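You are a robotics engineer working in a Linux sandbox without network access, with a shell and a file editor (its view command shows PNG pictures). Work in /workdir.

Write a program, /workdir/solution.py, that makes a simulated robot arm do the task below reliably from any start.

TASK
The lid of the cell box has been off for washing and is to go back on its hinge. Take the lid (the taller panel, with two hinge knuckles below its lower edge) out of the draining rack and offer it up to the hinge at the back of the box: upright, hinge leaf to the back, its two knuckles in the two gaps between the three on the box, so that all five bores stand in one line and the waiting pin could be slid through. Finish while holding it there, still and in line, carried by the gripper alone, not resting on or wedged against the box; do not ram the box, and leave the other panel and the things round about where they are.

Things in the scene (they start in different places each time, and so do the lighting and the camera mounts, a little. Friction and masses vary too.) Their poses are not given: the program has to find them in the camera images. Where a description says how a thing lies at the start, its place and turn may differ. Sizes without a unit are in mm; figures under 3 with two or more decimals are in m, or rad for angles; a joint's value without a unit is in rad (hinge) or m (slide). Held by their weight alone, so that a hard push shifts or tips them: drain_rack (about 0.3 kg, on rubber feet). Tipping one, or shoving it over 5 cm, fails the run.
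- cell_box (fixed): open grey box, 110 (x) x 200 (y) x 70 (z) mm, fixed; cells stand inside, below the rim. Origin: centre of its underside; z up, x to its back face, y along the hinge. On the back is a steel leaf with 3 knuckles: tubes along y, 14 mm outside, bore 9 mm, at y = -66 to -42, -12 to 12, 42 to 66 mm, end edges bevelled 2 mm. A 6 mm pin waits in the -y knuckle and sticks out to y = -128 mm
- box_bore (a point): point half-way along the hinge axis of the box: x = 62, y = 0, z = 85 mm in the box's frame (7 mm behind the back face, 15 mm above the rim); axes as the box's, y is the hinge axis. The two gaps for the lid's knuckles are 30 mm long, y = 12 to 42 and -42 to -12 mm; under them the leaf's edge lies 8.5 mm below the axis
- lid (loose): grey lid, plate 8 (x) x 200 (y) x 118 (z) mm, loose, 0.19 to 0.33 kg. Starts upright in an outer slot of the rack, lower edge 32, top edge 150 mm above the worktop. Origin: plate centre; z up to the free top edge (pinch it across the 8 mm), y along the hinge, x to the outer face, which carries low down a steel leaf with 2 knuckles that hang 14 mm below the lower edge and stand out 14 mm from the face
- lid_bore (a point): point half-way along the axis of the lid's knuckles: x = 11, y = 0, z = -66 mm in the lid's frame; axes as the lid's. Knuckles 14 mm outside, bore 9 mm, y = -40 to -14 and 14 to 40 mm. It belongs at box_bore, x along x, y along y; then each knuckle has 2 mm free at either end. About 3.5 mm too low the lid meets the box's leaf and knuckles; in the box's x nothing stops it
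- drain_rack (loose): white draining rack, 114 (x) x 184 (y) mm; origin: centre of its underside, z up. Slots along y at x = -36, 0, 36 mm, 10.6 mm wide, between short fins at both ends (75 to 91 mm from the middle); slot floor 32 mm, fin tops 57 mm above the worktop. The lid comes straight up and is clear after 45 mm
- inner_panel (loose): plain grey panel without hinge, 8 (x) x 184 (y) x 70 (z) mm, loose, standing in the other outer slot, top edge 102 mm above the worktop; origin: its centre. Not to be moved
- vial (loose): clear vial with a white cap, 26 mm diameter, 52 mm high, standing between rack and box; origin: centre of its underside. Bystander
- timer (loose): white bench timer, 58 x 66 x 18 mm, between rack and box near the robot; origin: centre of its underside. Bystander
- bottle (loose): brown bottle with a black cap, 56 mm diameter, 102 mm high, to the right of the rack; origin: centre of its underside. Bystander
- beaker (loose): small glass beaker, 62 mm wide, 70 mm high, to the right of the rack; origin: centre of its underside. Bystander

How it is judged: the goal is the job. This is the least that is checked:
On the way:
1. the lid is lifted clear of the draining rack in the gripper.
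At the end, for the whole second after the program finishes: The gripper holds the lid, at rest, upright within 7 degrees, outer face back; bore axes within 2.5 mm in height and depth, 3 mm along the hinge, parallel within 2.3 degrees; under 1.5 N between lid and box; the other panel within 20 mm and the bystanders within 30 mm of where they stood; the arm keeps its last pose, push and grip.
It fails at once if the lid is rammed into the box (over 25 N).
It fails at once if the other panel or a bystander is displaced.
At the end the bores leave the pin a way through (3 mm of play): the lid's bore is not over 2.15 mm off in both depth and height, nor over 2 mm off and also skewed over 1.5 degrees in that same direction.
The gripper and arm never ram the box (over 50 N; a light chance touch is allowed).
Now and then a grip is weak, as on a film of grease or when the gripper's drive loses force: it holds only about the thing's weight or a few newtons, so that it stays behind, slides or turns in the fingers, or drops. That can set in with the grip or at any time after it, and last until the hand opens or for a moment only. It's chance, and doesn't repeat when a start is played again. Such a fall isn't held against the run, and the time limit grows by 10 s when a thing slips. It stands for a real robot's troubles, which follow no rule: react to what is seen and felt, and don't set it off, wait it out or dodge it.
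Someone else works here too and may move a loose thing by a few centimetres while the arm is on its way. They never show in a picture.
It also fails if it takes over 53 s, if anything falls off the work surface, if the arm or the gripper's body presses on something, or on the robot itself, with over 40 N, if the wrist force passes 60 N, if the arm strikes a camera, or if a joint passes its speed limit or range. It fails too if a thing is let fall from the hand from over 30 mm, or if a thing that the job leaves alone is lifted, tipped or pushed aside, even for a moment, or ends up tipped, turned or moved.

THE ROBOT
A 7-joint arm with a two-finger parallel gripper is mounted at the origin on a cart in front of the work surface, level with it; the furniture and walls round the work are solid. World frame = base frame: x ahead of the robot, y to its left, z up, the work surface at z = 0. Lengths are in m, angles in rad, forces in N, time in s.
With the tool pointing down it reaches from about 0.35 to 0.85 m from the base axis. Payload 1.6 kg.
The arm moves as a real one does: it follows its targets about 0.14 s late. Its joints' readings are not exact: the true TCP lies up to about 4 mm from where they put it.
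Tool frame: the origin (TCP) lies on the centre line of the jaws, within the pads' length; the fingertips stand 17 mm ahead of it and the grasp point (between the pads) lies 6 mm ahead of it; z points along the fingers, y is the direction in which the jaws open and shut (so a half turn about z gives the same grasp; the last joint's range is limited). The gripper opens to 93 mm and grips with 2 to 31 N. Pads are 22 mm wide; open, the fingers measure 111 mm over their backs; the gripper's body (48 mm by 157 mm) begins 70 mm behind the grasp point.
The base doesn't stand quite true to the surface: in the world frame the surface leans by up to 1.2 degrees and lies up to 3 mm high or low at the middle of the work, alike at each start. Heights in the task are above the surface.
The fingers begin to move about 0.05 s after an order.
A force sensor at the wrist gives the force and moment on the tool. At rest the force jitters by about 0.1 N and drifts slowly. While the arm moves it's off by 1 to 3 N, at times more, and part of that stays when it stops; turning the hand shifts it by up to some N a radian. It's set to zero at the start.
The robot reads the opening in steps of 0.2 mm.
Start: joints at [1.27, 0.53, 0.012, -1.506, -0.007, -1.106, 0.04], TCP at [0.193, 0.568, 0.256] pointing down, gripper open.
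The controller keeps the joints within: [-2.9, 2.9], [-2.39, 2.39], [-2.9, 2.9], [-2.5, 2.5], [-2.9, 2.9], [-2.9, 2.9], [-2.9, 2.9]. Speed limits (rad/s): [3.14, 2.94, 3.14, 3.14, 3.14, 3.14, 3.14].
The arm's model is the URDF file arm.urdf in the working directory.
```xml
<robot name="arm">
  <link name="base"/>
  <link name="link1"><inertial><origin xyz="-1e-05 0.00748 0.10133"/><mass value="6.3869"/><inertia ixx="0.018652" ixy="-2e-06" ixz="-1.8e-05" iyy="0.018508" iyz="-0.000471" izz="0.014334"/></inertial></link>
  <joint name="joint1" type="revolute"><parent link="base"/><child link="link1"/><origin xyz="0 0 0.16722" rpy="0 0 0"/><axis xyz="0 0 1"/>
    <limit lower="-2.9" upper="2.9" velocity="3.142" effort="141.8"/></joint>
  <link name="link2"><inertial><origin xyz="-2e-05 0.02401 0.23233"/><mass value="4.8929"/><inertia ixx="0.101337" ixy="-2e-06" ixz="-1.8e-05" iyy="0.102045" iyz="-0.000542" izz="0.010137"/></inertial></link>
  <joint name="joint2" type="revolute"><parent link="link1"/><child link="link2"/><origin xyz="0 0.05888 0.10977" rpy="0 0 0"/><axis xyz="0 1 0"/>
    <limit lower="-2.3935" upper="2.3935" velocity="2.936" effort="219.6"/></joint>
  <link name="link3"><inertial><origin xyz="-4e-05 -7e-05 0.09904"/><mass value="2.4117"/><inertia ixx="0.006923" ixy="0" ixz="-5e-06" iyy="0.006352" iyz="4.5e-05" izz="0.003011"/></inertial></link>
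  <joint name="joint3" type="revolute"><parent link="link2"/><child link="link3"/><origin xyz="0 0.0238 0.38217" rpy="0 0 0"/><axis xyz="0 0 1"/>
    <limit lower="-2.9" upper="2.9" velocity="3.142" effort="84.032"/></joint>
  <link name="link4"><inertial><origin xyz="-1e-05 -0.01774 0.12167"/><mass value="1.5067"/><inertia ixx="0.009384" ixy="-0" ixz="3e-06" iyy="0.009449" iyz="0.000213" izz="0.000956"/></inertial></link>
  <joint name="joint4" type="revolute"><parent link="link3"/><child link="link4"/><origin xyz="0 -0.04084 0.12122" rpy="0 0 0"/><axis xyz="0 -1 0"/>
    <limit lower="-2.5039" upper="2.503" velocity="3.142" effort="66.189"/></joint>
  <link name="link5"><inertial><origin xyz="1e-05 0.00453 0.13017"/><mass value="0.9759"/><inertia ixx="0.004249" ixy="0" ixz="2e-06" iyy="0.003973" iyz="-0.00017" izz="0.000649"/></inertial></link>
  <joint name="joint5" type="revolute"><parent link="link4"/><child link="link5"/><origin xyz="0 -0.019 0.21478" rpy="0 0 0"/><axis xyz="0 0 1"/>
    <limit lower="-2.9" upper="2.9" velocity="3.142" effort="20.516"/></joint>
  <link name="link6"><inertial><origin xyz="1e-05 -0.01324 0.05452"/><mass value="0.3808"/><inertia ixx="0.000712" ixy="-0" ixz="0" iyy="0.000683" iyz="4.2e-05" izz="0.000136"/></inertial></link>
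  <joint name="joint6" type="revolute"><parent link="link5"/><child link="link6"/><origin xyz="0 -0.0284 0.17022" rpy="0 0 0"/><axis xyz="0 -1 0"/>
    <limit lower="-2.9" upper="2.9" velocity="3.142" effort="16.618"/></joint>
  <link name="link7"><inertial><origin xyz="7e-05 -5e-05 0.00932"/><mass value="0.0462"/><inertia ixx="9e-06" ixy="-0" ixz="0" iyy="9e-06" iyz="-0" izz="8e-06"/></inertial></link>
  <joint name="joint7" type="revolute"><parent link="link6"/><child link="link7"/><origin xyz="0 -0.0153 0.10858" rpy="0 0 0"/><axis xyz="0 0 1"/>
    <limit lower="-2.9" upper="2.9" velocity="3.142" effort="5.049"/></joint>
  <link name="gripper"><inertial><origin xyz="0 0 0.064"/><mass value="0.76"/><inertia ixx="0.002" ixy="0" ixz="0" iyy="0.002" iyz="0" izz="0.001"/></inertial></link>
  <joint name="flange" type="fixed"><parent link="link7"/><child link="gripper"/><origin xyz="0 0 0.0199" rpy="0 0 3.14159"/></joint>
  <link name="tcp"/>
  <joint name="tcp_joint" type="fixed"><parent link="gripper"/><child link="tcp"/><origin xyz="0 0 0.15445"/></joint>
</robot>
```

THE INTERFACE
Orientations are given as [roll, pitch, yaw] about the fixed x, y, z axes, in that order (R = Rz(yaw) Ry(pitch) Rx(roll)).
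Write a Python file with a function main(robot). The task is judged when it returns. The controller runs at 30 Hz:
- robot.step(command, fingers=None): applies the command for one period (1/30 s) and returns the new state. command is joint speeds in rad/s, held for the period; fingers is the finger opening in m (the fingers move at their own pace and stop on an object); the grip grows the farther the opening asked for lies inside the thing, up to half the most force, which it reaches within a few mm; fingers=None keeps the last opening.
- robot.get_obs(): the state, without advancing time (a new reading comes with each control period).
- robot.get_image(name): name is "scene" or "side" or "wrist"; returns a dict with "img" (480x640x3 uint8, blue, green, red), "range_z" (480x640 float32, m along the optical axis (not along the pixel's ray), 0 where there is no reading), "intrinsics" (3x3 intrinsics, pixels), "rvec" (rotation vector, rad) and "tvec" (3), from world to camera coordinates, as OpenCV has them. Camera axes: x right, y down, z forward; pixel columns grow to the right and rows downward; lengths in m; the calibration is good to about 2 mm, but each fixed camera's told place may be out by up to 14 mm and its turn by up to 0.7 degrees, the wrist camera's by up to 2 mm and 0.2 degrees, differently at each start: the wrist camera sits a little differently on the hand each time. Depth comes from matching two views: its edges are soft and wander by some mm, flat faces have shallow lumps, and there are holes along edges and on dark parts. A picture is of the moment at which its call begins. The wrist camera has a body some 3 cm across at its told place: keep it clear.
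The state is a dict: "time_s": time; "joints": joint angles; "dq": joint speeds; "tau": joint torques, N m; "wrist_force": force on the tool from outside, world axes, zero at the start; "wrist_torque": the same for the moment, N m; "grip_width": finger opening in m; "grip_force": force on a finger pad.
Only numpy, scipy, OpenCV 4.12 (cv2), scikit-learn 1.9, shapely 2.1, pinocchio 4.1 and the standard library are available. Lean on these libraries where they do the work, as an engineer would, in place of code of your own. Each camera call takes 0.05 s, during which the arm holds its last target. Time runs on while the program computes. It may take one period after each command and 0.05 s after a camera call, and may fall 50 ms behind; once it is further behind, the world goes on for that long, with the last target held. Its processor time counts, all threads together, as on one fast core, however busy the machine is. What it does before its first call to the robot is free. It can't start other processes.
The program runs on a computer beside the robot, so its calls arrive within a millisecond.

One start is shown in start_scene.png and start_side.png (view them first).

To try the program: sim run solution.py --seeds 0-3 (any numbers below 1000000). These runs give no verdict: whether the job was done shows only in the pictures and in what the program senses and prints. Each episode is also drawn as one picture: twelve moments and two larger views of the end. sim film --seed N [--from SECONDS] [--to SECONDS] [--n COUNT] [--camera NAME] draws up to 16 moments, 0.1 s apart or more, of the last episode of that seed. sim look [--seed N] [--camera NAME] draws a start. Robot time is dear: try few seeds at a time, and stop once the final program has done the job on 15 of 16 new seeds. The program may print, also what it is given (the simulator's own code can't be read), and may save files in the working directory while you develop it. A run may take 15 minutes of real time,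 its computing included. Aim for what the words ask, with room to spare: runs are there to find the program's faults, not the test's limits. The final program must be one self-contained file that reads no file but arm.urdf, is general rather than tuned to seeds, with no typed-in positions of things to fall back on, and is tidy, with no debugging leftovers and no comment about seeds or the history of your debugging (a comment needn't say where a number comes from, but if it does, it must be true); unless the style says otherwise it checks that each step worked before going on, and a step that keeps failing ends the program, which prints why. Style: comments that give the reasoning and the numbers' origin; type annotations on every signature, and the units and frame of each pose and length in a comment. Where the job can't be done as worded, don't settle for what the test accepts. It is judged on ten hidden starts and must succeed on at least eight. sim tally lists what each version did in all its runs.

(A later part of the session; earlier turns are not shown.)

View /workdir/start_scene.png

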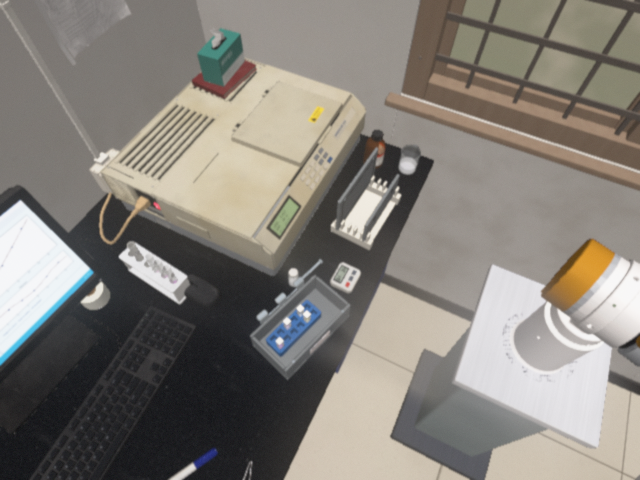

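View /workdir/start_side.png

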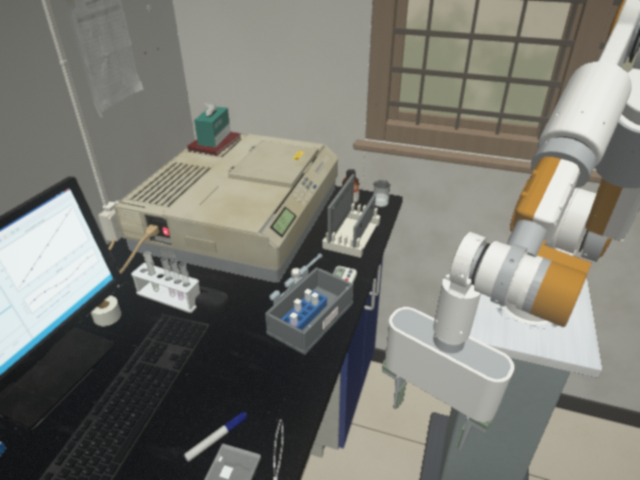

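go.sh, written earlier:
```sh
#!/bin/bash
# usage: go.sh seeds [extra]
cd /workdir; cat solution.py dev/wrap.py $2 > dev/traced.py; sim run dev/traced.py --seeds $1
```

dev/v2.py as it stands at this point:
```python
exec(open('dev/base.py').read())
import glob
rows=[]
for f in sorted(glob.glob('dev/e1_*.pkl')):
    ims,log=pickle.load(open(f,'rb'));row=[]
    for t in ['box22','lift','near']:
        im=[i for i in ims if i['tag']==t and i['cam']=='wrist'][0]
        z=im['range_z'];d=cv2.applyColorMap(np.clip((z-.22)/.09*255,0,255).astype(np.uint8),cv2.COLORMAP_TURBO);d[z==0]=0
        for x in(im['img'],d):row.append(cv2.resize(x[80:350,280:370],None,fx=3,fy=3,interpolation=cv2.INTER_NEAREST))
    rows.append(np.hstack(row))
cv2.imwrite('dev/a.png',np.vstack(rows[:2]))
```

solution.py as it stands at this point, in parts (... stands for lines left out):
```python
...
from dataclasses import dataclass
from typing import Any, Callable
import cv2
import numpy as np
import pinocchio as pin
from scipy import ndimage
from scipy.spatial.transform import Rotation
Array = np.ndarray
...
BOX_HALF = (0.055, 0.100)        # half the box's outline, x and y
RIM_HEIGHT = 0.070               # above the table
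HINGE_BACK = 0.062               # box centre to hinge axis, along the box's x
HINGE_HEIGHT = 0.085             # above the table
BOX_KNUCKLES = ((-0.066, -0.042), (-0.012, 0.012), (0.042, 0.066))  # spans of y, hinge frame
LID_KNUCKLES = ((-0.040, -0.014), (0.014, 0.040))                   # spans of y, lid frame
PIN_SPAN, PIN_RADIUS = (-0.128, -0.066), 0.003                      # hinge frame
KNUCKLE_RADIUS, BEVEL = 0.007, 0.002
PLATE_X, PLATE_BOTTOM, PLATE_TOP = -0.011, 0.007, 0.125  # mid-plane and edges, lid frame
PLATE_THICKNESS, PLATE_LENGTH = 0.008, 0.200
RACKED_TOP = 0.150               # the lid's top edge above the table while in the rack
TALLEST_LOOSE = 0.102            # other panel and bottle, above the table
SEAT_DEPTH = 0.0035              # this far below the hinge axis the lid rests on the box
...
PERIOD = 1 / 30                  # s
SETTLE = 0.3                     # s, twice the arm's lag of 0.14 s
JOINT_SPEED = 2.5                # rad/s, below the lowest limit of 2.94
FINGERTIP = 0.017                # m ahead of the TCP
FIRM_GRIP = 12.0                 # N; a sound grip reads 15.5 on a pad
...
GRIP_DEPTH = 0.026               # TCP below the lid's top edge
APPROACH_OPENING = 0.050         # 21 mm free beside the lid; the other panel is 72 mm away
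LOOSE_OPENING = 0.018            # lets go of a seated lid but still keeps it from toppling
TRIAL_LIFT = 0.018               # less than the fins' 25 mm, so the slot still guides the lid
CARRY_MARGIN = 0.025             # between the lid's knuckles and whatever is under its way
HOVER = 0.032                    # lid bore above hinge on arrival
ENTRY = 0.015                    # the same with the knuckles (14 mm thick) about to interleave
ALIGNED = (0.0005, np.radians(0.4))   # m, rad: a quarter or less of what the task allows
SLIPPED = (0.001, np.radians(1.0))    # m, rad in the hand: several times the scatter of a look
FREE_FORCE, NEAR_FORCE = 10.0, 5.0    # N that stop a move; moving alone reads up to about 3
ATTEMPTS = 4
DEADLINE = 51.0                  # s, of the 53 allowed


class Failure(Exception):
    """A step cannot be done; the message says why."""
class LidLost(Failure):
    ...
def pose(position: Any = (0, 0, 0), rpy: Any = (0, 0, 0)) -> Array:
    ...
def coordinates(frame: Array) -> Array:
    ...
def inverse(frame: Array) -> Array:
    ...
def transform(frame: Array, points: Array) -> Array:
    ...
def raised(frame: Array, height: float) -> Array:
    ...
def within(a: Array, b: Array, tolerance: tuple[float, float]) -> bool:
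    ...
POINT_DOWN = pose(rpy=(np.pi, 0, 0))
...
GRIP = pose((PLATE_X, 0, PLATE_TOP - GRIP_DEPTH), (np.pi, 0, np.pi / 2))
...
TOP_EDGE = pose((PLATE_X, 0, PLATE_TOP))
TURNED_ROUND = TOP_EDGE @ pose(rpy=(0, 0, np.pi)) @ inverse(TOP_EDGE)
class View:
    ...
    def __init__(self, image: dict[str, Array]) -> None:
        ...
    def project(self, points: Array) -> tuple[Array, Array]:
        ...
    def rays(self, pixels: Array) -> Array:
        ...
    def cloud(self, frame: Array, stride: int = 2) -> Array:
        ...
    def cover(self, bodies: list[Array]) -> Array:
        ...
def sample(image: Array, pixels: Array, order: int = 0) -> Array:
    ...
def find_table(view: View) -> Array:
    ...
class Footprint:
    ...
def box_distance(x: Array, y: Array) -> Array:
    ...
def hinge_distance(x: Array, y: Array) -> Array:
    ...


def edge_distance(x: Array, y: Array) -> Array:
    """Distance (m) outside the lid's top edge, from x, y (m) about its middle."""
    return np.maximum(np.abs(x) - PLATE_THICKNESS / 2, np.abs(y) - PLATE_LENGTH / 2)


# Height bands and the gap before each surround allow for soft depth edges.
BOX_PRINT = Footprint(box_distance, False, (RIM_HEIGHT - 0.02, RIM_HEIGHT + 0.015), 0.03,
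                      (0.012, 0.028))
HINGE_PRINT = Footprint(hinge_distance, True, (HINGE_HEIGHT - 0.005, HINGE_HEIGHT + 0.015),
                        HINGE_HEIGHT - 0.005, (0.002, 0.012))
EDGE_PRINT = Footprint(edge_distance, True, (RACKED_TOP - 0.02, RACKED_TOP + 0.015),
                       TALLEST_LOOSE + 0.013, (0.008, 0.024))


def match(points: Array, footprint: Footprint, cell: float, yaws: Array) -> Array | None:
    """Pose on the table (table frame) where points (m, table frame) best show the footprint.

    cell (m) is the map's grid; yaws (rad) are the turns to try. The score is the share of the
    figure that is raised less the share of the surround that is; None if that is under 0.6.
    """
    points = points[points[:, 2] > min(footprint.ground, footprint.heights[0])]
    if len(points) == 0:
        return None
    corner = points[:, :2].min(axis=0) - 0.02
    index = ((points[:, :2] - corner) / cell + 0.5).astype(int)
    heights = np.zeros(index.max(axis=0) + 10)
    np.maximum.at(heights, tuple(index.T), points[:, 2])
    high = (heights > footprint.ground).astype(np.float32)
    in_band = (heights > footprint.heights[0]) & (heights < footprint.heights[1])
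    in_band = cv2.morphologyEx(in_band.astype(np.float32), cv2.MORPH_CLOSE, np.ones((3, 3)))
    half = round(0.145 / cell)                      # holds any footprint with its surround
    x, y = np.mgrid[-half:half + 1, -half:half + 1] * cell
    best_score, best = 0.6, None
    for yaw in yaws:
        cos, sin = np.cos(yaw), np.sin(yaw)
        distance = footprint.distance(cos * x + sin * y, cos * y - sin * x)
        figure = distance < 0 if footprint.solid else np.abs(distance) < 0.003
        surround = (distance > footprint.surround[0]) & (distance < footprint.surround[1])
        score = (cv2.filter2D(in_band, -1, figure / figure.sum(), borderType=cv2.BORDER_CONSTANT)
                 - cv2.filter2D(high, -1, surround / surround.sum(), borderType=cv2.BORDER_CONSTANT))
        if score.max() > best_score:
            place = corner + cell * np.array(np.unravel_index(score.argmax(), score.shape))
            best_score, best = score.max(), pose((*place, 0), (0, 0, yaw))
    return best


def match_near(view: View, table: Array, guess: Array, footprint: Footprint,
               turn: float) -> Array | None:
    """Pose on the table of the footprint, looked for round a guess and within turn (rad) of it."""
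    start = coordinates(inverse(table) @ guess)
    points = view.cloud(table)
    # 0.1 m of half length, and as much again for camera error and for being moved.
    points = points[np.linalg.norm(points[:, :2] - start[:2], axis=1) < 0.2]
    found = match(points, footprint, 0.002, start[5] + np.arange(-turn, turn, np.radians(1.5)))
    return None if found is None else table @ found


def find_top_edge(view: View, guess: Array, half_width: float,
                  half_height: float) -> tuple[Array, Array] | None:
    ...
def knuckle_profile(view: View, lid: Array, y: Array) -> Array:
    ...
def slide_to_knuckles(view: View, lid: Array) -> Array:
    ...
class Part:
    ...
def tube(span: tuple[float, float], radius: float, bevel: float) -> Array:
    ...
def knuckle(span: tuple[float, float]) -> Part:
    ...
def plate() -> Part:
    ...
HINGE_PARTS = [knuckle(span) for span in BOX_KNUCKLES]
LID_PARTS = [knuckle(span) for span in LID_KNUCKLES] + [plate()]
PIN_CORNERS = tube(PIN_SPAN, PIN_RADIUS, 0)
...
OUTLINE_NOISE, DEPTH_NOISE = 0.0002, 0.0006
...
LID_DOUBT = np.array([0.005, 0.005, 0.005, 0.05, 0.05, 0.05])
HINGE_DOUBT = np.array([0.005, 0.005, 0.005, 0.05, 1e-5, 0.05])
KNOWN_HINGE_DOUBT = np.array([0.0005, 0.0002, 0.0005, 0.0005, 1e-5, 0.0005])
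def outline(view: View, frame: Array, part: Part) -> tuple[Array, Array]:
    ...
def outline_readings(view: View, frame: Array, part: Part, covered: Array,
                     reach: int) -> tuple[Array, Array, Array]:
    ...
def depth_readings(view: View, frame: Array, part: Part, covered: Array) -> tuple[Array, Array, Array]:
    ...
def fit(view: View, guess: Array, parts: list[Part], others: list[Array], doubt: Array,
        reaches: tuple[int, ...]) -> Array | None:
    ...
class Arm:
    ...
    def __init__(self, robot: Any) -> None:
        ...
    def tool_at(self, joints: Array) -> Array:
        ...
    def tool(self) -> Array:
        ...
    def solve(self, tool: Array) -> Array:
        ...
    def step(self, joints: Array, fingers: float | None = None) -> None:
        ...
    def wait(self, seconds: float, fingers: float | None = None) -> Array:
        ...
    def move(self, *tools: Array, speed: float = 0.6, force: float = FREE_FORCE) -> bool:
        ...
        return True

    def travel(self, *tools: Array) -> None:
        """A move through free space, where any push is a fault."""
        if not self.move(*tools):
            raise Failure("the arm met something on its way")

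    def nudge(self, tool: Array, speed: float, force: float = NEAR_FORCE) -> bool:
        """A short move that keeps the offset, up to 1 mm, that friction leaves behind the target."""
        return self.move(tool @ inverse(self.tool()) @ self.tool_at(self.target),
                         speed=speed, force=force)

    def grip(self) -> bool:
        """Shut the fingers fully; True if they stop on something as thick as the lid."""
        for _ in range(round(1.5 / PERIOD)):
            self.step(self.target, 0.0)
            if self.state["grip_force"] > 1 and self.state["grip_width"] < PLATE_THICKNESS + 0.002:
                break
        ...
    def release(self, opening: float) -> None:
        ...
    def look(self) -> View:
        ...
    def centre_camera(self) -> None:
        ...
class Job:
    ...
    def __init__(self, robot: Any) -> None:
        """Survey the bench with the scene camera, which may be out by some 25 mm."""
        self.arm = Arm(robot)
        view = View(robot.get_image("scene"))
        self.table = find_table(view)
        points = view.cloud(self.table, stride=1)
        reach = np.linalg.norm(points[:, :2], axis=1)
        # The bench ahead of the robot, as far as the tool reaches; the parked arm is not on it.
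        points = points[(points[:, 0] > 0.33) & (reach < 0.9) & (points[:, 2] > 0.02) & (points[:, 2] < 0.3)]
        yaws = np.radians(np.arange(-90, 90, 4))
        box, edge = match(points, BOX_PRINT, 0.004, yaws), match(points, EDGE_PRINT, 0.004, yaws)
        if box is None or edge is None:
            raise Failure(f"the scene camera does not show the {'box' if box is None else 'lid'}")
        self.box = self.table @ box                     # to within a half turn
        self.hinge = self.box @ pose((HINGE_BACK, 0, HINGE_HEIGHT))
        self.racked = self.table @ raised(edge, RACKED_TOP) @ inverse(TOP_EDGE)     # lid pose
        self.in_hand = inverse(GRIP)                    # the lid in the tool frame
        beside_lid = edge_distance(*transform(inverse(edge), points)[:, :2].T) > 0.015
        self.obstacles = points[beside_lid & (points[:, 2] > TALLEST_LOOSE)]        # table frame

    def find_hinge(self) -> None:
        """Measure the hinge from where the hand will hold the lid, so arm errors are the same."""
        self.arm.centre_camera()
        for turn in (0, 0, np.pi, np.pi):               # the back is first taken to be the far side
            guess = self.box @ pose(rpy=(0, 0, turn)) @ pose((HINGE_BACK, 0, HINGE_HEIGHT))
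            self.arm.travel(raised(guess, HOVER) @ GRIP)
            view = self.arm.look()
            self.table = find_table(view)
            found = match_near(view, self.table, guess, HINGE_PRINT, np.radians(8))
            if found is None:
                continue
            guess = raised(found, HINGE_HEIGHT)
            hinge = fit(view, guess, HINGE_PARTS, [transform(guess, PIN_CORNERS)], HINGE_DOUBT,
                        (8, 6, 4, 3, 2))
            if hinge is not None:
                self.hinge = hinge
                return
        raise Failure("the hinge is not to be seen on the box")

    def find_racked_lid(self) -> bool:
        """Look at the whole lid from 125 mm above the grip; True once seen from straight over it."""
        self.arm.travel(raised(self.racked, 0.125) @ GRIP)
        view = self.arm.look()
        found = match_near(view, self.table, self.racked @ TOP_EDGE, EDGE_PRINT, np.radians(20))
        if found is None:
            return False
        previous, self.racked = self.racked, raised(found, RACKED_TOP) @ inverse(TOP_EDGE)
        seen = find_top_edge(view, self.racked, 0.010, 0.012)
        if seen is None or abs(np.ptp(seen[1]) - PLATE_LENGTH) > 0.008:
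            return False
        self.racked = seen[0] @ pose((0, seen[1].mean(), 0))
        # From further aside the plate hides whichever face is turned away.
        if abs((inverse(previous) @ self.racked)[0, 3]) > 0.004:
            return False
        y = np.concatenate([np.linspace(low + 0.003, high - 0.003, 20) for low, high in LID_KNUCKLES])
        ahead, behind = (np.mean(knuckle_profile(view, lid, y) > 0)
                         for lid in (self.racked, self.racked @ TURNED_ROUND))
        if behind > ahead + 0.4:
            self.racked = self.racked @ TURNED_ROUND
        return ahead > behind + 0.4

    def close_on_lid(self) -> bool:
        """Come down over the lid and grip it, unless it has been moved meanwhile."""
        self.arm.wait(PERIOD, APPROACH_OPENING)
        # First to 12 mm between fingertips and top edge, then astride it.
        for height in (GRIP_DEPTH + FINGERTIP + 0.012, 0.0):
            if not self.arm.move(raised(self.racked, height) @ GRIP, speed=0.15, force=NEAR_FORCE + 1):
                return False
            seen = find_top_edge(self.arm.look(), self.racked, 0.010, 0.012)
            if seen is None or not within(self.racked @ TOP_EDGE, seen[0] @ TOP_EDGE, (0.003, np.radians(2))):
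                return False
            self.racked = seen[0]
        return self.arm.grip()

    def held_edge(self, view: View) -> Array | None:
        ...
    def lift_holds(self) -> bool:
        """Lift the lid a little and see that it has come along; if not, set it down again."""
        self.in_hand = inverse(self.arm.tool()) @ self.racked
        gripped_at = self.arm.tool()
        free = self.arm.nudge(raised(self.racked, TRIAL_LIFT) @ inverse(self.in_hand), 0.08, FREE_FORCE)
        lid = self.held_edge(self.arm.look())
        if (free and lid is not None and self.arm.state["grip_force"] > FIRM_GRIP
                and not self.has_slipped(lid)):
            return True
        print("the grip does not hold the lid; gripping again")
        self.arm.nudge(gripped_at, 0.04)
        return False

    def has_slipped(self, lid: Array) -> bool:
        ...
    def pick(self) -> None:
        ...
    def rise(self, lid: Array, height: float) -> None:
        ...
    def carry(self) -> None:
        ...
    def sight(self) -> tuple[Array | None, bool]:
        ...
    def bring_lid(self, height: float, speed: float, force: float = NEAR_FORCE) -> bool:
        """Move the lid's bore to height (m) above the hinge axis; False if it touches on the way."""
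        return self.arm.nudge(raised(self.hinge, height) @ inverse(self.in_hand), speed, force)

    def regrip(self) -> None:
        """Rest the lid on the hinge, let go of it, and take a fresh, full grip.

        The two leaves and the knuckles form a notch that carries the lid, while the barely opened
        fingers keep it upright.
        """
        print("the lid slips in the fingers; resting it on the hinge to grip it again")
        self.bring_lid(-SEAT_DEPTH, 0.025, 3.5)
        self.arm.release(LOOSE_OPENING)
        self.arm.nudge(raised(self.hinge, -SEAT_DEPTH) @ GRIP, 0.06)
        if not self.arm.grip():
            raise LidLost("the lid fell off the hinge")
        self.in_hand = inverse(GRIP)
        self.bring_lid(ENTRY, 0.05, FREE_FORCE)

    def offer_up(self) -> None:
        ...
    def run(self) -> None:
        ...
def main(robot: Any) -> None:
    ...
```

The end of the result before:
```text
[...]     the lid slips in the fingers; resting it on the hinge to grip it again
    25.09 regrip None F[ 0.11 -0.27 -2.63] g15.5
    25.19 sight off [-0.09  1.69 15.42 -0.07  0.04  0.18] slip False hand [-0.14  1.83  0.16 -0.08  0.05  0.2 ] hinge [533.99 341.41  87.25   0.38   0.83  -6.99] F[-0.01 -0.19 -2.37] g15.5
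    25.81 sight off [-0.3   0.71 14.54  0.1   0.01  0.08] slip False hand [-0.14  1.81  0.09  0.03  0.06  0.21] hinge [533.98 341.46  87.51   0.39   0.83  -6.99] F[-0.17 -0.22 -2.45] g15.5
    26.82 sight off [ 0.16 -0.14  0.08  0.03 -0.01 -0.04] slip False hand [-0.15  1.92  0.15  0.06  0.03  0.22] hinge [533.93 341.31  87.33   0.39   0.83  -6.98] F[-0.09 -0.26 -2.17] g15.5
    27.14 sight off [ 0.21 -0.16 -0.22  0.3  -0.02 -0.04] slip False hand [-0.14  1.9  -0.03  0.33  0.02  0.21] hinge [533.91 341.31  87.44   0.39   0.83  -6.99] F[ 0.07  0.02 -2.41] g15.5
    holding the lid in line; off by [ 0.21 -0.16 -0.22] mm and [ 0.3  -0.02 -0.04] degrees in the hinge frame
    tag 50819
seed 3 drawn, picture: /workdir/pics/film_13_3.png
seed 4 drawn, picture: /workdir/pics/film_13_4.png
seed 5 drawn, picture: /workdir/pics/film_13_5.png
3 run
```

```bash
cd /workdir; cat > dev/v4.py <<'E'
exec(open('dev/base.py').read())
np.set_printoptions(precision=2,suppress=True,linewidth=200)
ims,log=pickle.load(open('dev/run_48534.pkl','rb'))
q=ims[0]['obs']['joints'].copy();ref=None
for i,(o,c,f) in enumerate(log):
    q=q+c*DT
    if 10.9<o['time_s']<18.6 and i%3==0:
        if ref is None:ref=np.array([.5127,.3515,.189])
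        print(round(o['time_s'],2),(fk(q)[:3,3]-ref)*1000,(fk(o['joints'])[:3,3]-fk(q)[:3,3])*1000,(o['joints']-q)*1000)
E
python3 dev/v4.py
```

```text
10.93 [ 2.65 -0.97 33.63] [ 0.19 -0.72  9.21] [ -1.42  -9.92   0.17   8.97   0.42 -17.36  -0.06]
11.03 [ 2.65 -0.97 33.63] [-0.89 -1.48 -0.02] [-1.41 -0.24  0.17 -0.47  0.41 -4.79 -0.  ]
11.13 [ 2.65 -0.97 33.63] [-0.3  -0.97 -1.02] [-1.1   1.09  0.13 -0.99  0.02 -0.99  0.  ]
11.23 [ 2.65 -0.97 33.63] [-0.2  -0.67 -0.24] [-0.64 -0.14 -0.05 -0.99 -0.04 -0.29  0.  ]
11.33 [ 2.65 -0.97 33.63] [-0.1  -0.38  0.4 ] [-0.31 -1.   -0.09 -0.69 -0.07 -0.08  0.  ]
11.48 [ 2.59 -0.78 31.95] [ 0.08 -0.33  2.28] [-0.4  -2.8  -0.09  1.55 -0.06 -3.51 -0.29]
11.58 [ 2.36 -0.03 25.38] [ 0.96 -0.43  8.6 ] [ -1.38  -9.13  -0.09   8.6    0.02 -14.22  -1.15]
11.68 [ 2.12  0.76 18.4 ] [ 1.61 -0.27 11.37] [ -1.72 -12.08  -0.16  11.42   0.02 -17.67  -1.49]
11.78 [ 2.05  1.02 16.16] [ 0.47 -0.37  5.46] [-0.82 -6.03 -0.15  5.07  0.09 -9.36 -0.8 ]
11.88 [ 2.05  1.02 16.16] [-0.39 -0.42  0.14] [-0.08 -0.04 -0.15  0.31  0.09 -2.49 -0.22]
11.98 [ 2.05  1.02 16.16] [-0.09 -0.21 -0.42] [ 0.02  0.67 -0.16 -0.04 -0.19 -0.43 -0.05]
12.08 [ 2.05  1.02 16.16] [ 0.03 -0.13 -0.07] [ 0.02  0.12 -0.16 -0.03 -0.19 -0.08 -0.01]
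12.23 [ 2.04  1.01 15.8 ] [ 0.11 -0.07  0.77] [ 0.03 -0.98 -0.16  0.43 -0.21 -0.78  0.  ]
12.33 [ 1.99  0.98 13.93] [0.34 0.1  2.67] [ 0.06 -2.76 -0.16  2.79 -0.29 -4.25  0.  ]
12.43 [ 1.9   0.91 10.55] [0.73 0.37 5.43] [ 0.12 -5.64 -0.16  5.72 -0.44 -8.36  0.  ]
12.53 [1.79 0.84 6.61] [0.63 0.31 6.47] [  0.19  -6.87  -0.16   6.57  -0.61 -10.71   0.01]
12.63 [1.71 0.78 3.39] [0.32 0.09 5.25] [ 0.25 -5.56 -0.16  5.36 -0.75 -9.77  0.02]
12.73 [1.67 0.75 1.77] [ 0.06 -0.09  2.86] [ 0.28 -2.99 -0.16  2.95 -0.82 -6.06  0.02]
12.83 [1.66 0.74 1.54] [-0.03 -0.16  0.85] [ 0.28 -0.9  -0.15  0.78 -0.83 -2.08  0.02]
12.93 [1.66 0.74 1.54] [ 0.05 -0.03  0.42] [ 0.28 -0.51 -0.16  0.21 -0.59 -0.47  0.02]
13.03 [1.66 0.74 1.54] [0.12 0.07 0.41] [ 0.28 -0.51 -0.15  0.21 -0.44 -0.06  0.02]
13.18 [1.66 0.74 1.53] [0.11 0.11 0.41] [ 0.29 -0.52 -0.16  0.21 -0.29  0.03  0.02]
13.28 [1.62 0.61 1.31] [0.14 0.25 0.63] [ 0.43 -0.84 -0.15  0.27 -0.24  0.19 -0.08]
13.38 [1.58 0.43 1.01] [0.13 0.4  0.88] [ 0.62 -1.28 -0.16  0.22 -0.21  0.41 -0.21]
13.48 [1.57 0.4  0.97] [0.07 0.39 0.88] [ 0.65 -1.34 -0.16  0.08 -0.18  0.44 -0.09]
13.58 [1.57 0.4  0.97] [0.08 0.34 0.87] [ 0.57 -1.34 -0.16  0.05 -0.15  0.44 -0.04]
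13.68 [1.57 0.4  0.97] [0.16 0.23 0.85] [ 0.34 -1.32 -0.15  0.05 -0.15  0.44 -0.02]
13.83 [1.57 0.38 0.93] [0.22 0.11 0.71] [ 0.16 -1.07 -0.16  0.09 -0.22  0.39  0.13]
13.93 [1.56 0.22 0.63] [0.24 0.21 0.9 ] [ 0.43 -1.18 -0.16  0.4  -0.64  0.04  1.07]
14.03 [1.55 0.1  0.42] [0.18 0.17 0.87] [ 0.41 -1.15 -0.15  0.4  -0.58 -0.19  1.37]
14.13 [1.55 0.09 0.42] [ 0.11 -0.06  0.58] [ 0.07 -0.86 -0.15  0.09 -0.28 -0.2   0.6 ]
14.23 [1.55 0.09 0.42] [ 0.1  -0.12  0.48] [-0.05 -0.73 -0.15  0.02 -0.17 -0.2   0.27]
14.33 [1.55 0.09 0.42] [ 0.1  -0.12  0.48] [-0.05 -0.73 -0.16  0.02 -0.14 -0.2   0.15]
14.48 [1.57 0.18 0.52] [ 0.07 -0.2   0.37] [-0.16 -0.66 -0.15 -0.16 -0.09 -0.09  0.12]
14.58 [1.63 0.41 0.81] [ 0.01 -0.43  0.08] [-0.46 -0.45 -0.16 -0.65  0.05  0.21  0.18]
14.68 [1.65 0.49 0.92] [-0.01 -0.52 -0.02] [-0.57 -0.38 -0.16 -0.82  0.1   0.31  0.12]
14.78 [1.65 0.49 0.92] [-0.01 -0.52 -0.03] [-0.56 -0.38 -0.16 -0.83  0.1   0.31  0.04]
14.88 [1.65 0.49 0.92] [-0.01 -0.52 -0.02] [-0.57 -0.38 -0.16 -0.82  0.1   0.31  0.02]
15.03 [1.65 0.5  0.92] [-0.01 -0.52 -0.03] [-0.58 -0.39 -0.15 -0.85  0.13  0.34 -0.03]
15.13 [1.68 0.75 1.12] [ 0.04 -0.71 -0.13] [-1.3  -0.55 -0.16 -1.36  1.22  1.05 -1.14]
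15.23 [1.73 1.09 1.4 ] [ 0.09 -0.84 -0.12] [-1.93 -0.79 -0.16 -1.66  2.33  1.53 -2.17]
15.33 [1.73 1.14 1.44] [ 0.21 -0.42  0.29] [-1.   -0.82 -0.15 -0.6   1.01  0.69 -1.04]
15.43 [1.73 1.14 1.44] [ 0.19 -0.1   0.5 ] [-0.3  -0.82 -0.15 -0.02  0.35  0.23 -0.39]
15.53 [1.73 1.14 1.44] [ 0.14 -0.06  0.52] [-0.12 -0.82 -0.16 -0.    0.1   0.07 -0.18]
15.68 [1.72 1.11 1.4 ] [ 0.16 -0.05  0.57] [-0.1  -0.85 -0.16  0.09  0.07 -0.02 -0.3 ]
15.78 [1.6  0.92 1.08] [0.29 0.13 0.89] [-0.2  -1.05 -0.15  0.75  0.62 -0.42 -1.56]
15.88 [1.51 0.78 0.85] [0.43 0.23 1.14] [-0.19 -1.2  -0.16  1.24  0.58 -0.71 -1.55]
15.98 [1.51 0.78 0.84] [0.46 0.21 1.16] [-0.06 -1.2  -0.15  1.25  0.09 -0.72 -0.51]
16.08 [1.51 0.78 0.84] [0.5  0.22 1.17] [-0.02 -1.2  -0.15  1.25 -0.07 -0.61 -0.12]
16.18 [1.51 0.78 0.84] [0.47 0.19 1.09] [-0.01 -1.21 -0.16  1.   -0.12 -0.34 -0.03]
16.33 [1.43 0.71 0.72] [0.36 0.11 1.  ] [ 0.12 -1.08 -0.15  0.94 -0.44 -0.69  0.57]
16.43 [1.2  0.51 0.39] [0.51 0.25 1.1 ] [ 0.5  -0.71 -0.15  1.87 -1.32 -1.58  2.17]
16.53 [1.12 0.44 0.27] [0.34 0.15 0.81] [ 0.64 -0.62 -0.16  1.12 -1.64 -0.97  1.4 ]
16.63 [1.12 0.44 0.27] [0.03 0.1  0.49] [ 0.64 -0.62 -0.15  0.18 -1.05 -0.3   0.53]
16.73 [1.12 0.44 0.27] [-0.02  0.17  0.44] [ 0.64 -0.62 -0.16  0.07 -0.68 -0.05  0.23]
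16.88 [1.13 0.44 0.28] [-0.06  0.24  0.42] [ 0.67 -0.61 -0.15  0.05 -0.44  0.01  0.13]
16.98 [1.37 0.33 0.56] [-0.33  0.37  0.13] [ 1.51 -0.32 -0.15 -0.4  -1.51  0.27  1.42]
17.08 [1.7  0.19 0.95] [-0.64  0.45 -0.3 ] [ 2.02  0.07 -0.02 -1.02 -2.16  0.62  2.27]
17.18 [1.75 0.17 1.01] [-0.45  0.06 -0.4 ] [ 0.89  0.12 -0.   -1.11 -1.01  0.67  0.98]
17.28 [1.75 0.17 1.01] [-0.27 -0.21 -0.32] [ 0.14 -0.04 -0.   -1.11 -0.4   0.67  0.25]
17.38 [1.75 0.17 1.01] [-0.24 -0.24 -0.11] [-0.   -0.36 -0.   -1.04 -0.21  0.5   0.06]
17.53 [1.75 0.17 1.01] [-0.03 -0.07  0.28] [-0.   -0.66  0.   -0.42 -0.16  0.29  0.01]
17.63 [1.75 0.17 1.01] [ 0.03 -0.02  0.38] [-0.   -0.72 -0.   -0.22 -0.15  0.19  0.  ]
17.73 [1.75 0.17 1.01] [ 0.05 -0.01  0.42] [-0.   -0.74 -0.   -0.13 -0.14  0.12 -0.  ]
17.88 [1.75 0.17 1.01] [0.08 0.01 0.46] [-0.01 -0.75  0.   -0.03 -0.14  0.08  0.  ]
17.98 [1.75 0.17 1.01] [0.09 0.02 0.48] [-0.01 -0.77 -0.    0.   -0.14  0.06 -0.  ]
18.08 [1.75 0.17 1.01] [0.1  0.02 0.49] [-0.   -0.78 -0.    0.02 -0.14  0.05 -0.  ]
18.18 [1.75 0.17 1.01] [0.1  0.03 0.5 ] [-0.   -0.78 -0.    0.03 -0.14  0.04 -0.  ]
18.28 [1.75 0.17 1.01] [0.1  0.03 0.5 ] [-0.01 -0.78  0.    0.04 -0.14  0.04 -0.  ]
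18.38 [1.74 0.17 0.94] [0.1  0.03 0.57] [-0.01 -0.85 -0.    0.12 -0.14 -0.12 -0.  ]
18.48 [1.74 0.17 0.73] [0.11 0.03 0.78] [-0.01 -1.08 -0.    0.33 -0.14 -0.56  0.  ]
18.58 [1.74 0.17 0.52] [0.11 0.03 0.99] [-0.02 -1.3  -0.    0.55 -0.14 -1.    0.  ]
```

```bash
cd /workdir; python3 - <<'E'
s=open('solution.py').read()
def rep(a,b):
    global s
    assert s.count(a)==1,(a,s.count(a));s=s.replace(a,b)
rep('''    def nudge(self, tool: Array, speed: float, force: float = NEAR_FORCE) -> bool:
        """A short move that keeps the offset, up to 1 mm, that friction leaves behind the target."""
        return self.move(tool @ inverse(self.tool()) @ self.tool_at(self.target),
                         speed=speed, force=force)

''','')
rep('''ALIGNED = (0.0005, np.radians(0.4))   # m, rad: a quarter or less of what the task allows
''','''# Joint friction stops the arm some 0.5 mm from its target; the task allows 2 mm and 1.5 degrees.
ALIGNED = (0.0007, np.radians(0.5))   # m, rad
''')
rep('''free = self.arm.nudge(raised(self.racked, TRIAL_LIFT) @ inverse(self.in_hand), 0.08, FREE_FORCE)''',
'''free = self.arm.move(raised(self.racked, TRIAL_LIFT) @ inverse(self.in_hand), speed=0.08)''')
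rep("self.arm.nudge(gripped_at, 0.04)","self.arm.move(gripped_at, speed=0.04, force=NEAR_FORCE)")
rep("return self.arm.nudge(raised(self.hinge, height) @ inverse(self.in_hand), speed, force)","return self.arm.move(raised(self.hinge, height) @ inverse(self.in_hand), speed=speed, force=force)")
rep("self.arm.nudge(raised(self.hinge, -SEAT_DEPTH) @ GRIP, 0.06)","self.arm.move(raised(self.hinge, -SEAT_DEPTH) @ GRIP, speed=0.06, force=NEAR_FORCE)")
rep('''        self.in_hand = inverse(GRIP)
        self.bring_lid(ENTRY''','''        self.in_hand = inverse(GRIP)
        lid = self.held_edge(self.arm.look())
        if lid is not None:
            self.in_hand = inverse(self.arm.tool()) @ lid
        self.bring_lid(ENTRY''')
rep('''            seen = find_top_edge(self.arm.look(), self.racked, 0.010, 0.012)
            if seen is None or not within(self.racked @ TOP_EDGE, seen[0] @ TOP_EDGE, (0.003, np.radians(2))):
                return False
''','''            view = self.arm.look()
            seen = find_top_edge(view, self.racked, 0.010, 0.012)
            # The lid's ends are out of view from here, so its knuckles tell a shift along it.
            if seen is None or not within(self.racked, slide_to_knuckles(view, seen[0]), UNMOVED):
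                return False
''')
rep('''FREE_FORCE, NEAR_FORCE''','''UNMOVED = (0.005, np.radians(3.0))    # m, rad in the rack: more means that it has been shifted
FREE_FORCE, NEAR_FORCE''')
open('solution.py','w').write(s)
E
dev/go.sh 6-13 | cut -c1-190
```

```text
seed 6: ran (15.89 s, 0.59 s of it while the program computed)
  peaks (forces smoothed over 0.04 s; joint_speed as a share of its limit): {'wrist_N': 4.53, 'joint_speed': 0.42}
  printed:
    2.25 find_hinge [608.46 327.12  88.88   0.34   0.85  -3.77] shift -0.31 F[-0.52  0.21 -0.01] g0.0
    4.80 find_racked_lid False [ 530.5  -203.73   28.99   -0.04    0.87   -9.78] F[-0.12 -0.02  0.19] g0.0
    5.58 find_racked_lid True [ 529.96 -204.12   29.07   -0.02    0.88   -9.96] F[-0.25  0.12  0.23] g0.0
    8.41 close_on_lid True [ 529.35 -204.17   28.94   -0.1     0.88   -9.85] F[-0.68  0.4   1.51] g15.5
    9.14 lift_holds True F[-0.28  0.09 -2.8 ] g15.5
    12.09 carry None F[-0.5   0.05 -2.86] g15.5
    12.19 sight off [ 0.53 -1.41 32.81 -0.05 -0.02  0.07] slip False hand [-0.52 -0.67 -0.93 -0.06  0.12  0.1 ] hinge [608.34 327.22  88.97   0.34   0.85  -3.78] F[-0.41  0.11 -2.99] g15.5
    12.91 sight off [ 0.03 -0.21 15.08 -0.04  0.01  0.01] slip False hand [-0.52 -0.64 -0.8  -0.06  0.12  0.11] hinge [608.32 327.13  88.81   0.34   0.85  -3.78] F[-0.42  0.13 -3.19] g15.5
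    13.96 sight off [ 0.26  0.18  0.52 -0.01  0.04  0.  ] slip False hand [-0.53 -0.57 -0.79 -0.1   0.21  0.11] hinge [608.29 327.04  88.78   0.32   0.85  -3.79] F[-0.32  0.17 -3.14] g15.5
    14.28 sight off [ 0.21  0.13  0.41 -0.14  0.05  0.01] slip False hand [-0.53 -0.57 -0.76 -0.23  0.21  0.11] hinge [608.28 327.04  88.87   0.31   0.85  -3.79] F[-0.35 -0.04 -2.95] g15.5
    holding the lid in line; off by [0.21 0.13 0.41] mm and [-0.14  0.05  0.01] degrees in the hinge frame
    tag 51894
seed 7: ran (8.87 s, 0.89 s of it while the program computed)
  peaks (forces smoothed over 0.04 s; joint_speed as a share of its limit): {'wrist_N': 0.97, 'joint_speed': 0.39}
  printed:
    2.20 find_hinge [533.66 276.16  89.24   0.15   0.8   -8.86] shift 0.92 F[-0.08  0.03 -0.07] g0.0
    4.55 find_racked_lid False [ 477.   -156.92   29.32   -0.04    0.78   -4.85] F[0.03 0.26 0.01] g0.0
    5.33 find_racked_lid False [ 639.17 -171.36   16.58    0.2     0.75    1.51] F[-0.52 -0.04  0.  ] g0.0
    6.67 find_racked_lid False [ 639.17 -171.36   16.58    0.2     0.75    1.51] F[-0.16  0.26  0.32] g0.0
    7.39 find_racked_lid False [ 639.17 -171.36   16.58    0.2     0.75    1.51] F[-0.    0.19 -0.06] g0.0
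    stopped: the lid is not to be seen standing in the rack
    tag 47827
seed 8: ran (15.2 s, 0.6 s of it while the program computed)
  peaks (forces smoothed over 0.04 s; joint_speed as a share of its limit): {'wrist_N': 3.53, 'joint_speed': 0.51}
  printed:
    2.31 find_hinge [590.23 292.31  88.13   0.49   0.56  10.34] shift 1.12 F[ 0.64 -0.16 -0.1 ] g0.0
    4.53 find_racked_lid False [557.34 -67.09  27.83   0.03   0.71 -10.05] F[ 0.28  0.01 -0.15] g0.0
    5.26 find_racked_lid True [557.08 -67.42  27.85   0.09   0.71  -9.96] F[0.33 0.14 0.22] g0.0
    8.05 close_on_lid True [556.17 -67.43  27.77   0.02   0.71 -10.11] F[ 0.21 -0.36  0.42] g15.5
    8.78 lift_holds True F[ 0.17  0.15 -2.34] g15.5
    11.37 carry None F[ 0.73 -0.13 -2.35] g15.5
    11.47 sight off [ 1.11 -1.5  33.13 -0.12 -0.16  0.02] slip False hand [-0.16 -0.99 -0.79 -0.17  0.03  0.01] hinge [590.32 292.3   88.16   0.48   0.56  10.32] F[ 0.44  0.08 -2.23] g15.5
    12.22 sight off [ 0.05 -0.22 14.95  0.04  0.03 -0.  ] slip False hand [-0.16 -1.01 -0.79 -0.09  0.05  0.  ] hinge [590.21 292.24  88.11   0.49   0.56  10.32] F[ 0.34  0.02 -2.29] g15.5
    13.27 sight off [ 0.31  0.13  0.57  0.03 -0.11 -0.02] slip False hand [-0.18 -0.95 -0.73 -0.06 -0.02 -0.01] hinge [590.13 292.14  88.04   0.49   0.56  10.31] F[ 0.68  0.03 -2.47] g15.5
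    13.58 sight off [ 0.24 -0.    0.59 -0.19 -0.07 -0.02] slip False hand [-0.18 -0.96 -0.66 -0.28  0.02 -0.02] hinge [590.12 292.2   88.03   0.49   0.56  10.31] F[ 0.78  0.06 -2.32] g15.5
    holding the lid in line; off by [ 0.24 -0.    0.59] mm and [-0.19 -0.07 -0.02] degrees in the hinge frame
    tag 48958
seed 9: ran (15.02 s, 0.53 s of it while the program computed)
  peaks (forces smoothed over 0.04 s; joint_speed as a share of its limit): {'wrist_N': 4.26, 'joint_speed': 0.5}
  printed:
    2.24 find_hinge [619.16 336.44  87.82   0.68   0.63  10.03] shift -0.39 F[-0.14  0.49 -0.02] g0.0
    4.36 find_racked_lid False [565.82  25.75  27.75   0.45   0.7    3.38] F[-0.14  0.24 -0.3 ] g0.0
    5.05 find_racked_lid True [566.06  25.35  27.8    0.44   0.7    3.41] F[-0.13  0.21 -0.12] g0.0
    7.84 close_on_lid True [565.24  25.13  27.86   0.37   0.7    3.25] F[0.07 0.05 0.35] g15.5
    8.57 lift_holds True F[-0.31  0.14 -3.12] g15.5
    11.22 carry None F[-0.12  0.09 -3.18] g15.5
    11.32 sight off [ 0.92 -1.8  33.64  0.12 -0.08  0.06] slip False hand [-0.38 -1.57 -0.81  0.07  0.13  0.06] hinge [619.18 336.49  87.48   0.67   0.63  10.03] F[-0.14  0.01 -3.12] g15.5
    12.07 sight off [-0.01 -0.11 14.72 -0.16 -0.    0.06] slip False hand [-0.37 -1.6  -0.82 -0.07  0.1   0.11] hinge [619.09 336.37  87.58   0.67   0.63  10.03] F[-0.27  0.09 -2.98] g15.5
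    13.09 sight off [ 0.29  0.35  0.53 -0.11  0.04 -0.02] slip False hand [-0.39 -1.48 -0.74 -0.18  0.19  0.09] hinge [619.05 336.13  87.61   0.67   0.63  10.03] F[-0.02 -0.03 -3.07] g15.5
    13.41 sight off [ 0.29  0.18  0.3   0.01  0.04 -0.02] slip False hand [-0.38 -1.52 -0.92 -0.06  0.19  0.09] hinge [619.03 336.14  87.61   0.68   0.63  10.03] F[-0.3   0.03 -3.05] g15.5
    holding the lid in line; off by [0.29 0.18 0.3 ] mm and [ 0.01  0.04 -0.02] degrees in the hinge frame
    tag 47390
seed 10: ran (8.93 s, 0.85 s of it while the program computed)
  peaks (forces smoothed over 0.04 s; joint_speed as a share of its limit): {'wrist_N': 0.97, 'joint_speed': 0.41}
  printed:
    2.22 find_hinge [541.85 270.26  86.38   0.26   0.93 -11.54] shift 1.73 F[-0.05 -0.21 -0.27] g0.0
    4.63 find_racked_lid False [ 630.34 -206.87   21.09    0.49    0.84    2.  ] F[-0.13 -0.26 -0.05] g0.0
    5.97 find_racked_lid False [ 630.34 -206.87   21.09    0.49    0.84    2.  ] F[-0.28  0.18  0.27] g0.0
    6.70 find_racked_lid False [ 630.34 -206.87   21.09    0.49    0.84    2.  ] F[-0.13 -0.05  0.11] g0.0
    7.43 find_racked_lid False [ 630.34 -206.87   21.09    0.49    0.84    2.  ] F[-0.13 -0.25 -0.14] g0.0
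    stopped: the lid is not to be seen standing in the rack
    tag 48515
seed 11: ran (15.62 s, 0.82 s of it while the program computed)
  peaks (forces smoothed over 0.04 s; joint_speed as a share of its limit): {'wrist_N': 4.36, 'joint_speed': 0.36}
  printed:
    2.50 find_hinge [654.64 273.27  85.3    0.06   0.66 -15.73] shift -0.17 F[-0.14 -0.26  0.19] g0.0
    4.78 find_racked_lid False [462.05 -18.26  28.22   0.26   0.57   2.71] F[ 0.05  0.   -0.03] g0.0
    5.53 find_racked_lid True [462.38 -18.66  28.2    0.26   0.57   2.8 ] F[ 0.05 -0.22  0.11] g0.0
    8.36 close_on_lid True [461.34 -18.83  28.31   0.21   0.57   2.75] F[ 0.14 -0.08  2.  ] g15.5
    9.09 lift_holds True F[-0.11 -0.1  -2.95] g15.5
    11.78 carry None F[ 0.19 -0.1  -2.58] g15.5
    11.88 sight off [ 1.65 -0.87 32.85 -0.   -0.26  0.14] slip False hand [ 0.04 -0.59 -0.76 -0.03 -0.06  0.06] hinge [654.61 273.39  85.68   0.07   0.66 -15.73] F[ 0.07 -0.27 -2.8 ] g15.5
    12.59 sight off [ 0.07 -0.19 14.95 -0.   -0.03 -0.02] slip False hand [ 0.05 -0.63 -0.88  0.01 -0.1   0.04] hinge [654.5  273.26  85.35   0.07   0.66 -15.73] F[-0.1   0.01 -2.66] g15.5
    13.64 sight off [ 0.31  0.26  0.32  0.13 -0.02  0.01] slip False hand [ 0.05 -0.55 -1.01  0.12 -0.08  0.05] hinge [654.38 273.19  85.39   0.06   0.66 -15.73] F[-0.01  0.04 -3.04] g15.5
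    13.96 sight off [ 0.25  0.26  0.38 -0.01 -0.    0.01] slip False hand [ 0.04 -0.52 -0.81 -0.01 -0.07  0.05] hinge [654.37 273.19  85.48   0.07   0.66 -15.73] F[ 0.16  0.13 -3.06] g15.5
    holding the lid in line; off by [0.25 0.26 0.38] mm and [-0.01 -0.    0.01] degrees in the hinge frame
    tag 47127
seed 12: ran (14.49 s, 0.51 s of it while the program computed)
  peaks (forces smoothed over 0.04 s; joint_speed as a share of its limit): {'wrist_N': 4.57, 'joint_speed': 0.47}
  printed:
    2.25 find_hinge [539.01 272.41  89.67   0.14   0.91 -12.11] shift 0.53 F[-0.18  0.15 -0.19] g0.0
    4.57 find_racked_lid True [ 446.27 -123.15   30.43    0.12    0.81    3.71] F[-0.36  0.09 -0.09] g0.0
    7.34 close_on_lid True [ 445.8  -123.18   30.39    0.12    0.81    3.65] F[-0.05  0.39  2.88] g15.5
    8.07 lift_holds True F[-0.35 -0.03 -2.97] g15.5
    10.66 carry None F[-0.31  0.15 -2.53] g15.5
    10.76 sight off [ 0.13 -1.75 32.52 -0.01  0.06  0.07] slip False hand [-0.55 -1.15 -0.83  0.03  0.18  0.03] hinge [539.08 272.41  89.71   0.15   0.91 -12.12] F[-0.18 -0.17 -2.74] g15.5
    11.51 sight off [ 0.11 -0.13 14.94 -0.14  0.02  0.02] slip False hand [-0.54 -1.13 -0.82 -0.08  0.21  0.04] hinge [539.05 272.37  89.76   0.16   0.91 -12.12] F[-0.31 -0.16 -2.9 ] g15.5
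    12.56 sight off [ 0.03  0.57  0.55  0.18 -0.07  0.06] slip False hand [-0.54 -1.09 -0.88  0.1   0.18  0.05] hinge [539.01 272.2   89.56   0.17   0.91 -12.13] F[-0.43  0.21 -2.79] g15.5
    12.88 sight off [ 0.14  0.25  0.41  0.12 -0.05  0.05] slip False hand [-0.53 -1.12 -0.91  0.04  0.19  0.07] hinge [539.   272.23  89.61   0.18   0.91 -12.13] F[-0.28  0.3  -2.85] g15.5
    holding the lid in line; off by [0.14 0.25 0.41] mm and [ 0.12 -0.05  0.05] degrees in the hinge frame
    tag 47932
seed 13: ran (15.24 s, 0.84 s of it while the program computed)
  peaks (forces smoothed over 0.04 s; joint_speed as a share of its limit): {'wrist_N': 4.72, 'joint_speed': 0.39}
  printed:
    2.23 find_hinge [533.81 330.42  89.97   0.25   0.75  -7.78] shift -0.64 F[ 0.16 -0.12  0.15] g0.0
    4.56 find_racked_lid False [448.16 -32.81  30.58   0.13   0.82 -16.62] F[0.2  0.02 0.24] g0.0
    5.33 find_racked_lid True [448.31 -33.13  30.52   0.14   0.82 -16.63] F[-0.23 -0.01 -0.  ] g0.0
    8.19 close_on_lid True [447.49 -33.02  30.32   0.09   0.82 -16.68] F[0.15 0.41 3.55] g15.5
    8.93 lift_holds True F[-0.24  0.18 -2.7 ] g15.5
    11.44 carry None F[ 0.37  0.1  -2.39] g15.5
    11.54 sight off [ 0.73 -2.11 32.71 -0.07 -0.11 -0.04] slip False hand [-0.27 -1.63 -0.8  -0.11  0.02  0.04] hinge [533.8  330.38  89.87   0.26   0.75  -7.78] F[ 0.18 -0.15 -2.81] g15.5
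    12.29 sight off [ 0.24 -0.19 14.84 -0.08  0.02  0.01] slip False hand [-0.27 -1.64 -0.75 -0.16  0.06  0.05] hinge [533.7  330.31  90.05   0.26   0.75  -7.78] F[ 0.24  0.19 -2.64] g15.5
    13.31 sight off [ 0.21  0.29  0.56 -0.08  0.02  0.03] slip False hand [-0.28 -1.5  -0.72 -0.25  0.12  0.09] hinge [533.67 330.25  89.93   0.27   0.75  -7.78] F[ 0.39 -0.01 -2.34] g15.5
    13.62 sight off [0.19 0.22 0.36 0.1  0.02 0.03] slip False hand [-0.27 -1.57 -0.9  -0.06  0.11  0.08] hinge [533.65 330.22  89.91   0.28   0.75  -7.77] F[ 0.18 -0.08 -2.65] g15.5
    holding the lid in line; off by [0.19 0.22 0.36] mm and [0.1  0.02 0.03] degrees in the hinge frame
    tag 47305
seed 6 drawn, picture: /workdir/pics/film_21_6.png
seed 7 drawn, picture: /workdir/pics/film_21_7.png
seed 8 drawn, picture: /workdir/pics/film_21_8.png
seed 9 drawn, picture: /workdir/pics/film_21_9.png
seed 10 drawn, picture: /workdir/pics/film_21_10.png
seed 11 drawn, picture: /workdir/pics/film_21_11.png
seed 12 drawn, picture: /workdir/pics/film_21_12.png
seed 13 drawn, picture: /workdir/pics/film_21_13.png
8 run
```

```bash
cd /workdir; python3 - <<'E'
s=open('solution.py').read()
def rep(a,b):
    global s
    assert s.count(a)==1,(a,s.count(a));s=s.replace(a,b)
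rep('''def match(points: Array, footprint: Footprint, cell: float, yaws: Array) -> Array | None:
    """Pose on the table (table frame) where points (m, table frame) best show the footprint.

    cell (m) is the map's grid; yaws (rad) are the turns to try. The score is the share of the
    figure that is raised less the share of the surround that is; None if that is under 0.6.
    """
''','''def match(points: Array, footprint: Footprint, cell: float, yaws: Array,
          centre: Any = (0, 0), radius: float = np.inf) -> Array | None:
    """Pose on the table (table frame) where points (m, table frame) best show the footprint.

    cell (m) is the map's grid; the yaws (rad) are tried at every place within radius (m) of centre
    (m, table frame). The score is the share of the figure that is raised less the share of the
    surround that is; None if that stays under 0.6.
    """
''')
rep('''    half = round(0.145 / cell)                      # holds any footprint with its surround
''','''    places = corner + cell * np.moveaxis(np.indices(heights.shape), 0, -1)
    too_far = np.linalg.norm(places - centre, axis=-1) > radius
    half = round(FOOTPRINT_RADIUS / cell)
''')
rep('''        if score.max() > best_score:
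            place = corner + cell * np.array(np.unravel_index(score.argmax(), score.shape))
''','''        score[too_far] = 0
        if score.max() > best_score:
            place = places[np.unravel_index(score.argmax(), score.shape)]
''')
rep('''    # 0.1 m of half length, and as much again for camera error and for being moved.
    points = points[np.linalg.norm(points[:, :2] - start[:2], axis=1) < 0.2]
    found = match(points, footprint, 0.002, start[5] + np.arange(-turn, turn, np.radians(1.5)))
''','''    points = points[np.linalg.norm(points[:, :2] - start[:2], axis=1) < SEARCH_RADIUS + FOOTPRINT_RADIUS]
    yaws = start[5] + np.arange(-turn, turn, np.radians(1.5))
    found = match(points, footprint, 0.002, yaws, start[:2], SEARCH_RADIUS)
''')
rep('''# Height bands and the gap''','''FOOTPRINT_RADIUS = 0.145    # m; holds any footprint with its surround
# Scene camera error plus a shift by someone else (m). Searching further would reach the border of
# the wrist picture, where anything tall is cut off to a strip that passes for the lid's edge.
SEARCH_RADIUS = 0.08
# Height bands and the gap''')
rep('''        previous, self.racked = self.racked, raised(found, RACKED_TOP) @ inverse(TOP_EDGE)
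        seen = find_top_edge(view, self.racked, 0.010, 0.012)
        if seen is None or abs(np.ptp(seen[1]) - PLATE_LENGTH) > 0.008:
            return False
        self.racked = seen[0] @ pose((0, seen[1].mean(), 0))
        # From further aside the plate hides whichever face is turned away.
        if abs((inverse(previous) @ self.racked)[0, 3]) > 0.004:
            return False
''','''        seen = find_top_edge(view, raised(found, RACKED_TOP) @ inverse(TOP_EDGE), 0.010, 0.012)
        if seen is None:
            return False
        lid, ends = seen
        previous, self.racked = self.racked, lid @ pose((0, ends.mean(), 0))
        # An end may be out of the picture, and from aside the plate hides one of its faces.
        if (abs(np.ptp(ends) - PLATE_LENGTH) > 0.008
                or abs((inverse(previous) @ self.racked)[0, 3]) > 0.004):
            return False
''')
open('solution.py','w').write(s)
E
cat > dev/t4.py <<'E'
import sys,glob,pickle,time;sys.path.insert(0,'.')
import solution as S
from solution import *
np.set_printoptions(precision=3,suppress=True,linewidth=200)
# replay: best and rival scores of each template on recorded pictures
def scores(points,fp,cell,yaws,centre=(0,0),radius=np.inf):
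    rec=[];orig=cv2.filter2D
    def f(*a,**k):r=orig(*a,**k);rec.append(r);return r
    cv2.filter2D=f;r=M(points,fp,cell,yaws,centre,radius);cv2.filter2D=orig
    Sx=np.max([a-b for a,b in zip(rec[::2],rec[1::2])],0);i=np.unravel_index(Sx.argmax(),Sx.shape);b=Sx.max()
    I=np.indices(Sx.shape);Sx[np.hypot(I[0]-i[0],I[1]-i[1])*cell<.075]=0
    print(f"{b:.2f}/{Sx.max():.2f}",end=' ');return r
M=S.match;S.match=scores
class R:
    def __init__(s,d):s.d=d
    def get_obs(s):return s.d['obs']
    def get_image(s,n):return s.d
for f in sorted(glob.glob('dev/run_*.pkl')):
    ims,log=pickle.load(open(f,'rb'));r=R(ims[0]);j=Job(r);j.arm.travel=lambda *a:None
    r.d=ims[1];j.arm.centre_camera();j.arm.centre_camera=lambda:None;r.d=ims[2];j.find_hinge();g=j.racked;r.d=ims[3];ok=j.find_racked_lid()
    print(f,ok,coordinates(inverse(g)@j.racked))
E
python3 dev/t4.py
```

```text
0.80/0.32 0.98/0.61 0.94/0.31 0.99/0.63 dev/run_46907.pkl False [ 0.015  0.001  0.    -0.012 -0.009  0.039]
0.79/0.30 0.92/0.62 0.91/0.30 0.97/0.59 dev/run_47127.pkl False [ 0.013  0.001  0.002  0.003 -0.015  0.012]
0.82/0.34 0.93/0.59 0.91/0.30 0.95/0.58 dev/run_47305.pkl False [ 0.005  0.008  0.006  0.004 -0.     0.024]
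0.84/0.34 0.89/0.58 0.89/0.29 0.90/0.61 dev/run_47390.pkl False [ 0.008 -0.005  0.006 -0.004 -0.003  0.024]
0.83/0.32 0.98/0.60 0.93/0.30 0.97/0.67 dev/run_47504.pkl False [ 0.007 -0.014  0.016 -0.008 -0.008 -0.026]
0.85/0.34 0.98/0.59 0.84/0.30 0.92/0.59 dev/run_47827.pkl False [ 0.015  0.     0.011 -0.005 -0.011  0.02 ]
0.87/0.33 0.78/0.57 0.88/0.31 0.94/0.57 dev/run_47932.pkl True [ 0.002  0.006  0.004  0.005  0.001 -0.04 ]
0.83/0.32 0.94/0.59 0.89/0.30 0.95/0.89 dev/run_48515.pkl False [ 0.006 -0.009 -0.    -0.008 -0.001 -0.012]
0.82/0.33 0.94/0.59 0.83/0.29 0.94/0.58 dev/run_48534.pkl True [-0.001 -0.001  0.003  0.004  0.002 -0.008]
0.83/0.32 0.92/0.64 0.90/0.32 0.92/0.81 dev/run_48823.pkl False [ 0.011  0.007 -0.005  0.001 -0.012 -0.003]
0.83/0.31 0.97/0.58 0.84/0.35 0.92/0.54 dev/run_48958.pkl False [-0.006  0.011 -0.007  0.008  0.001 -0.001]
0.84/0.31 0.90/0.59 0.86/0.30 0.89/0.56 dev/run_50819.pkl True [-0.001 -0.007 -0.006  0.005 -0.009  0.027]
0.82/0.34 0.91/0.60 0.91/0.29 0.94/0.85 dev/run_51543.pkl True [-0.004  0.002  0.013 -0.009 -0.003 -0.012]
0.86/0.38 0.90/0.58 0.87/0.29 0.95/0.58 dev/run_51894.pkl False [-0.007 -0.019 -0.002 -0.004  0.001  0.004]
```

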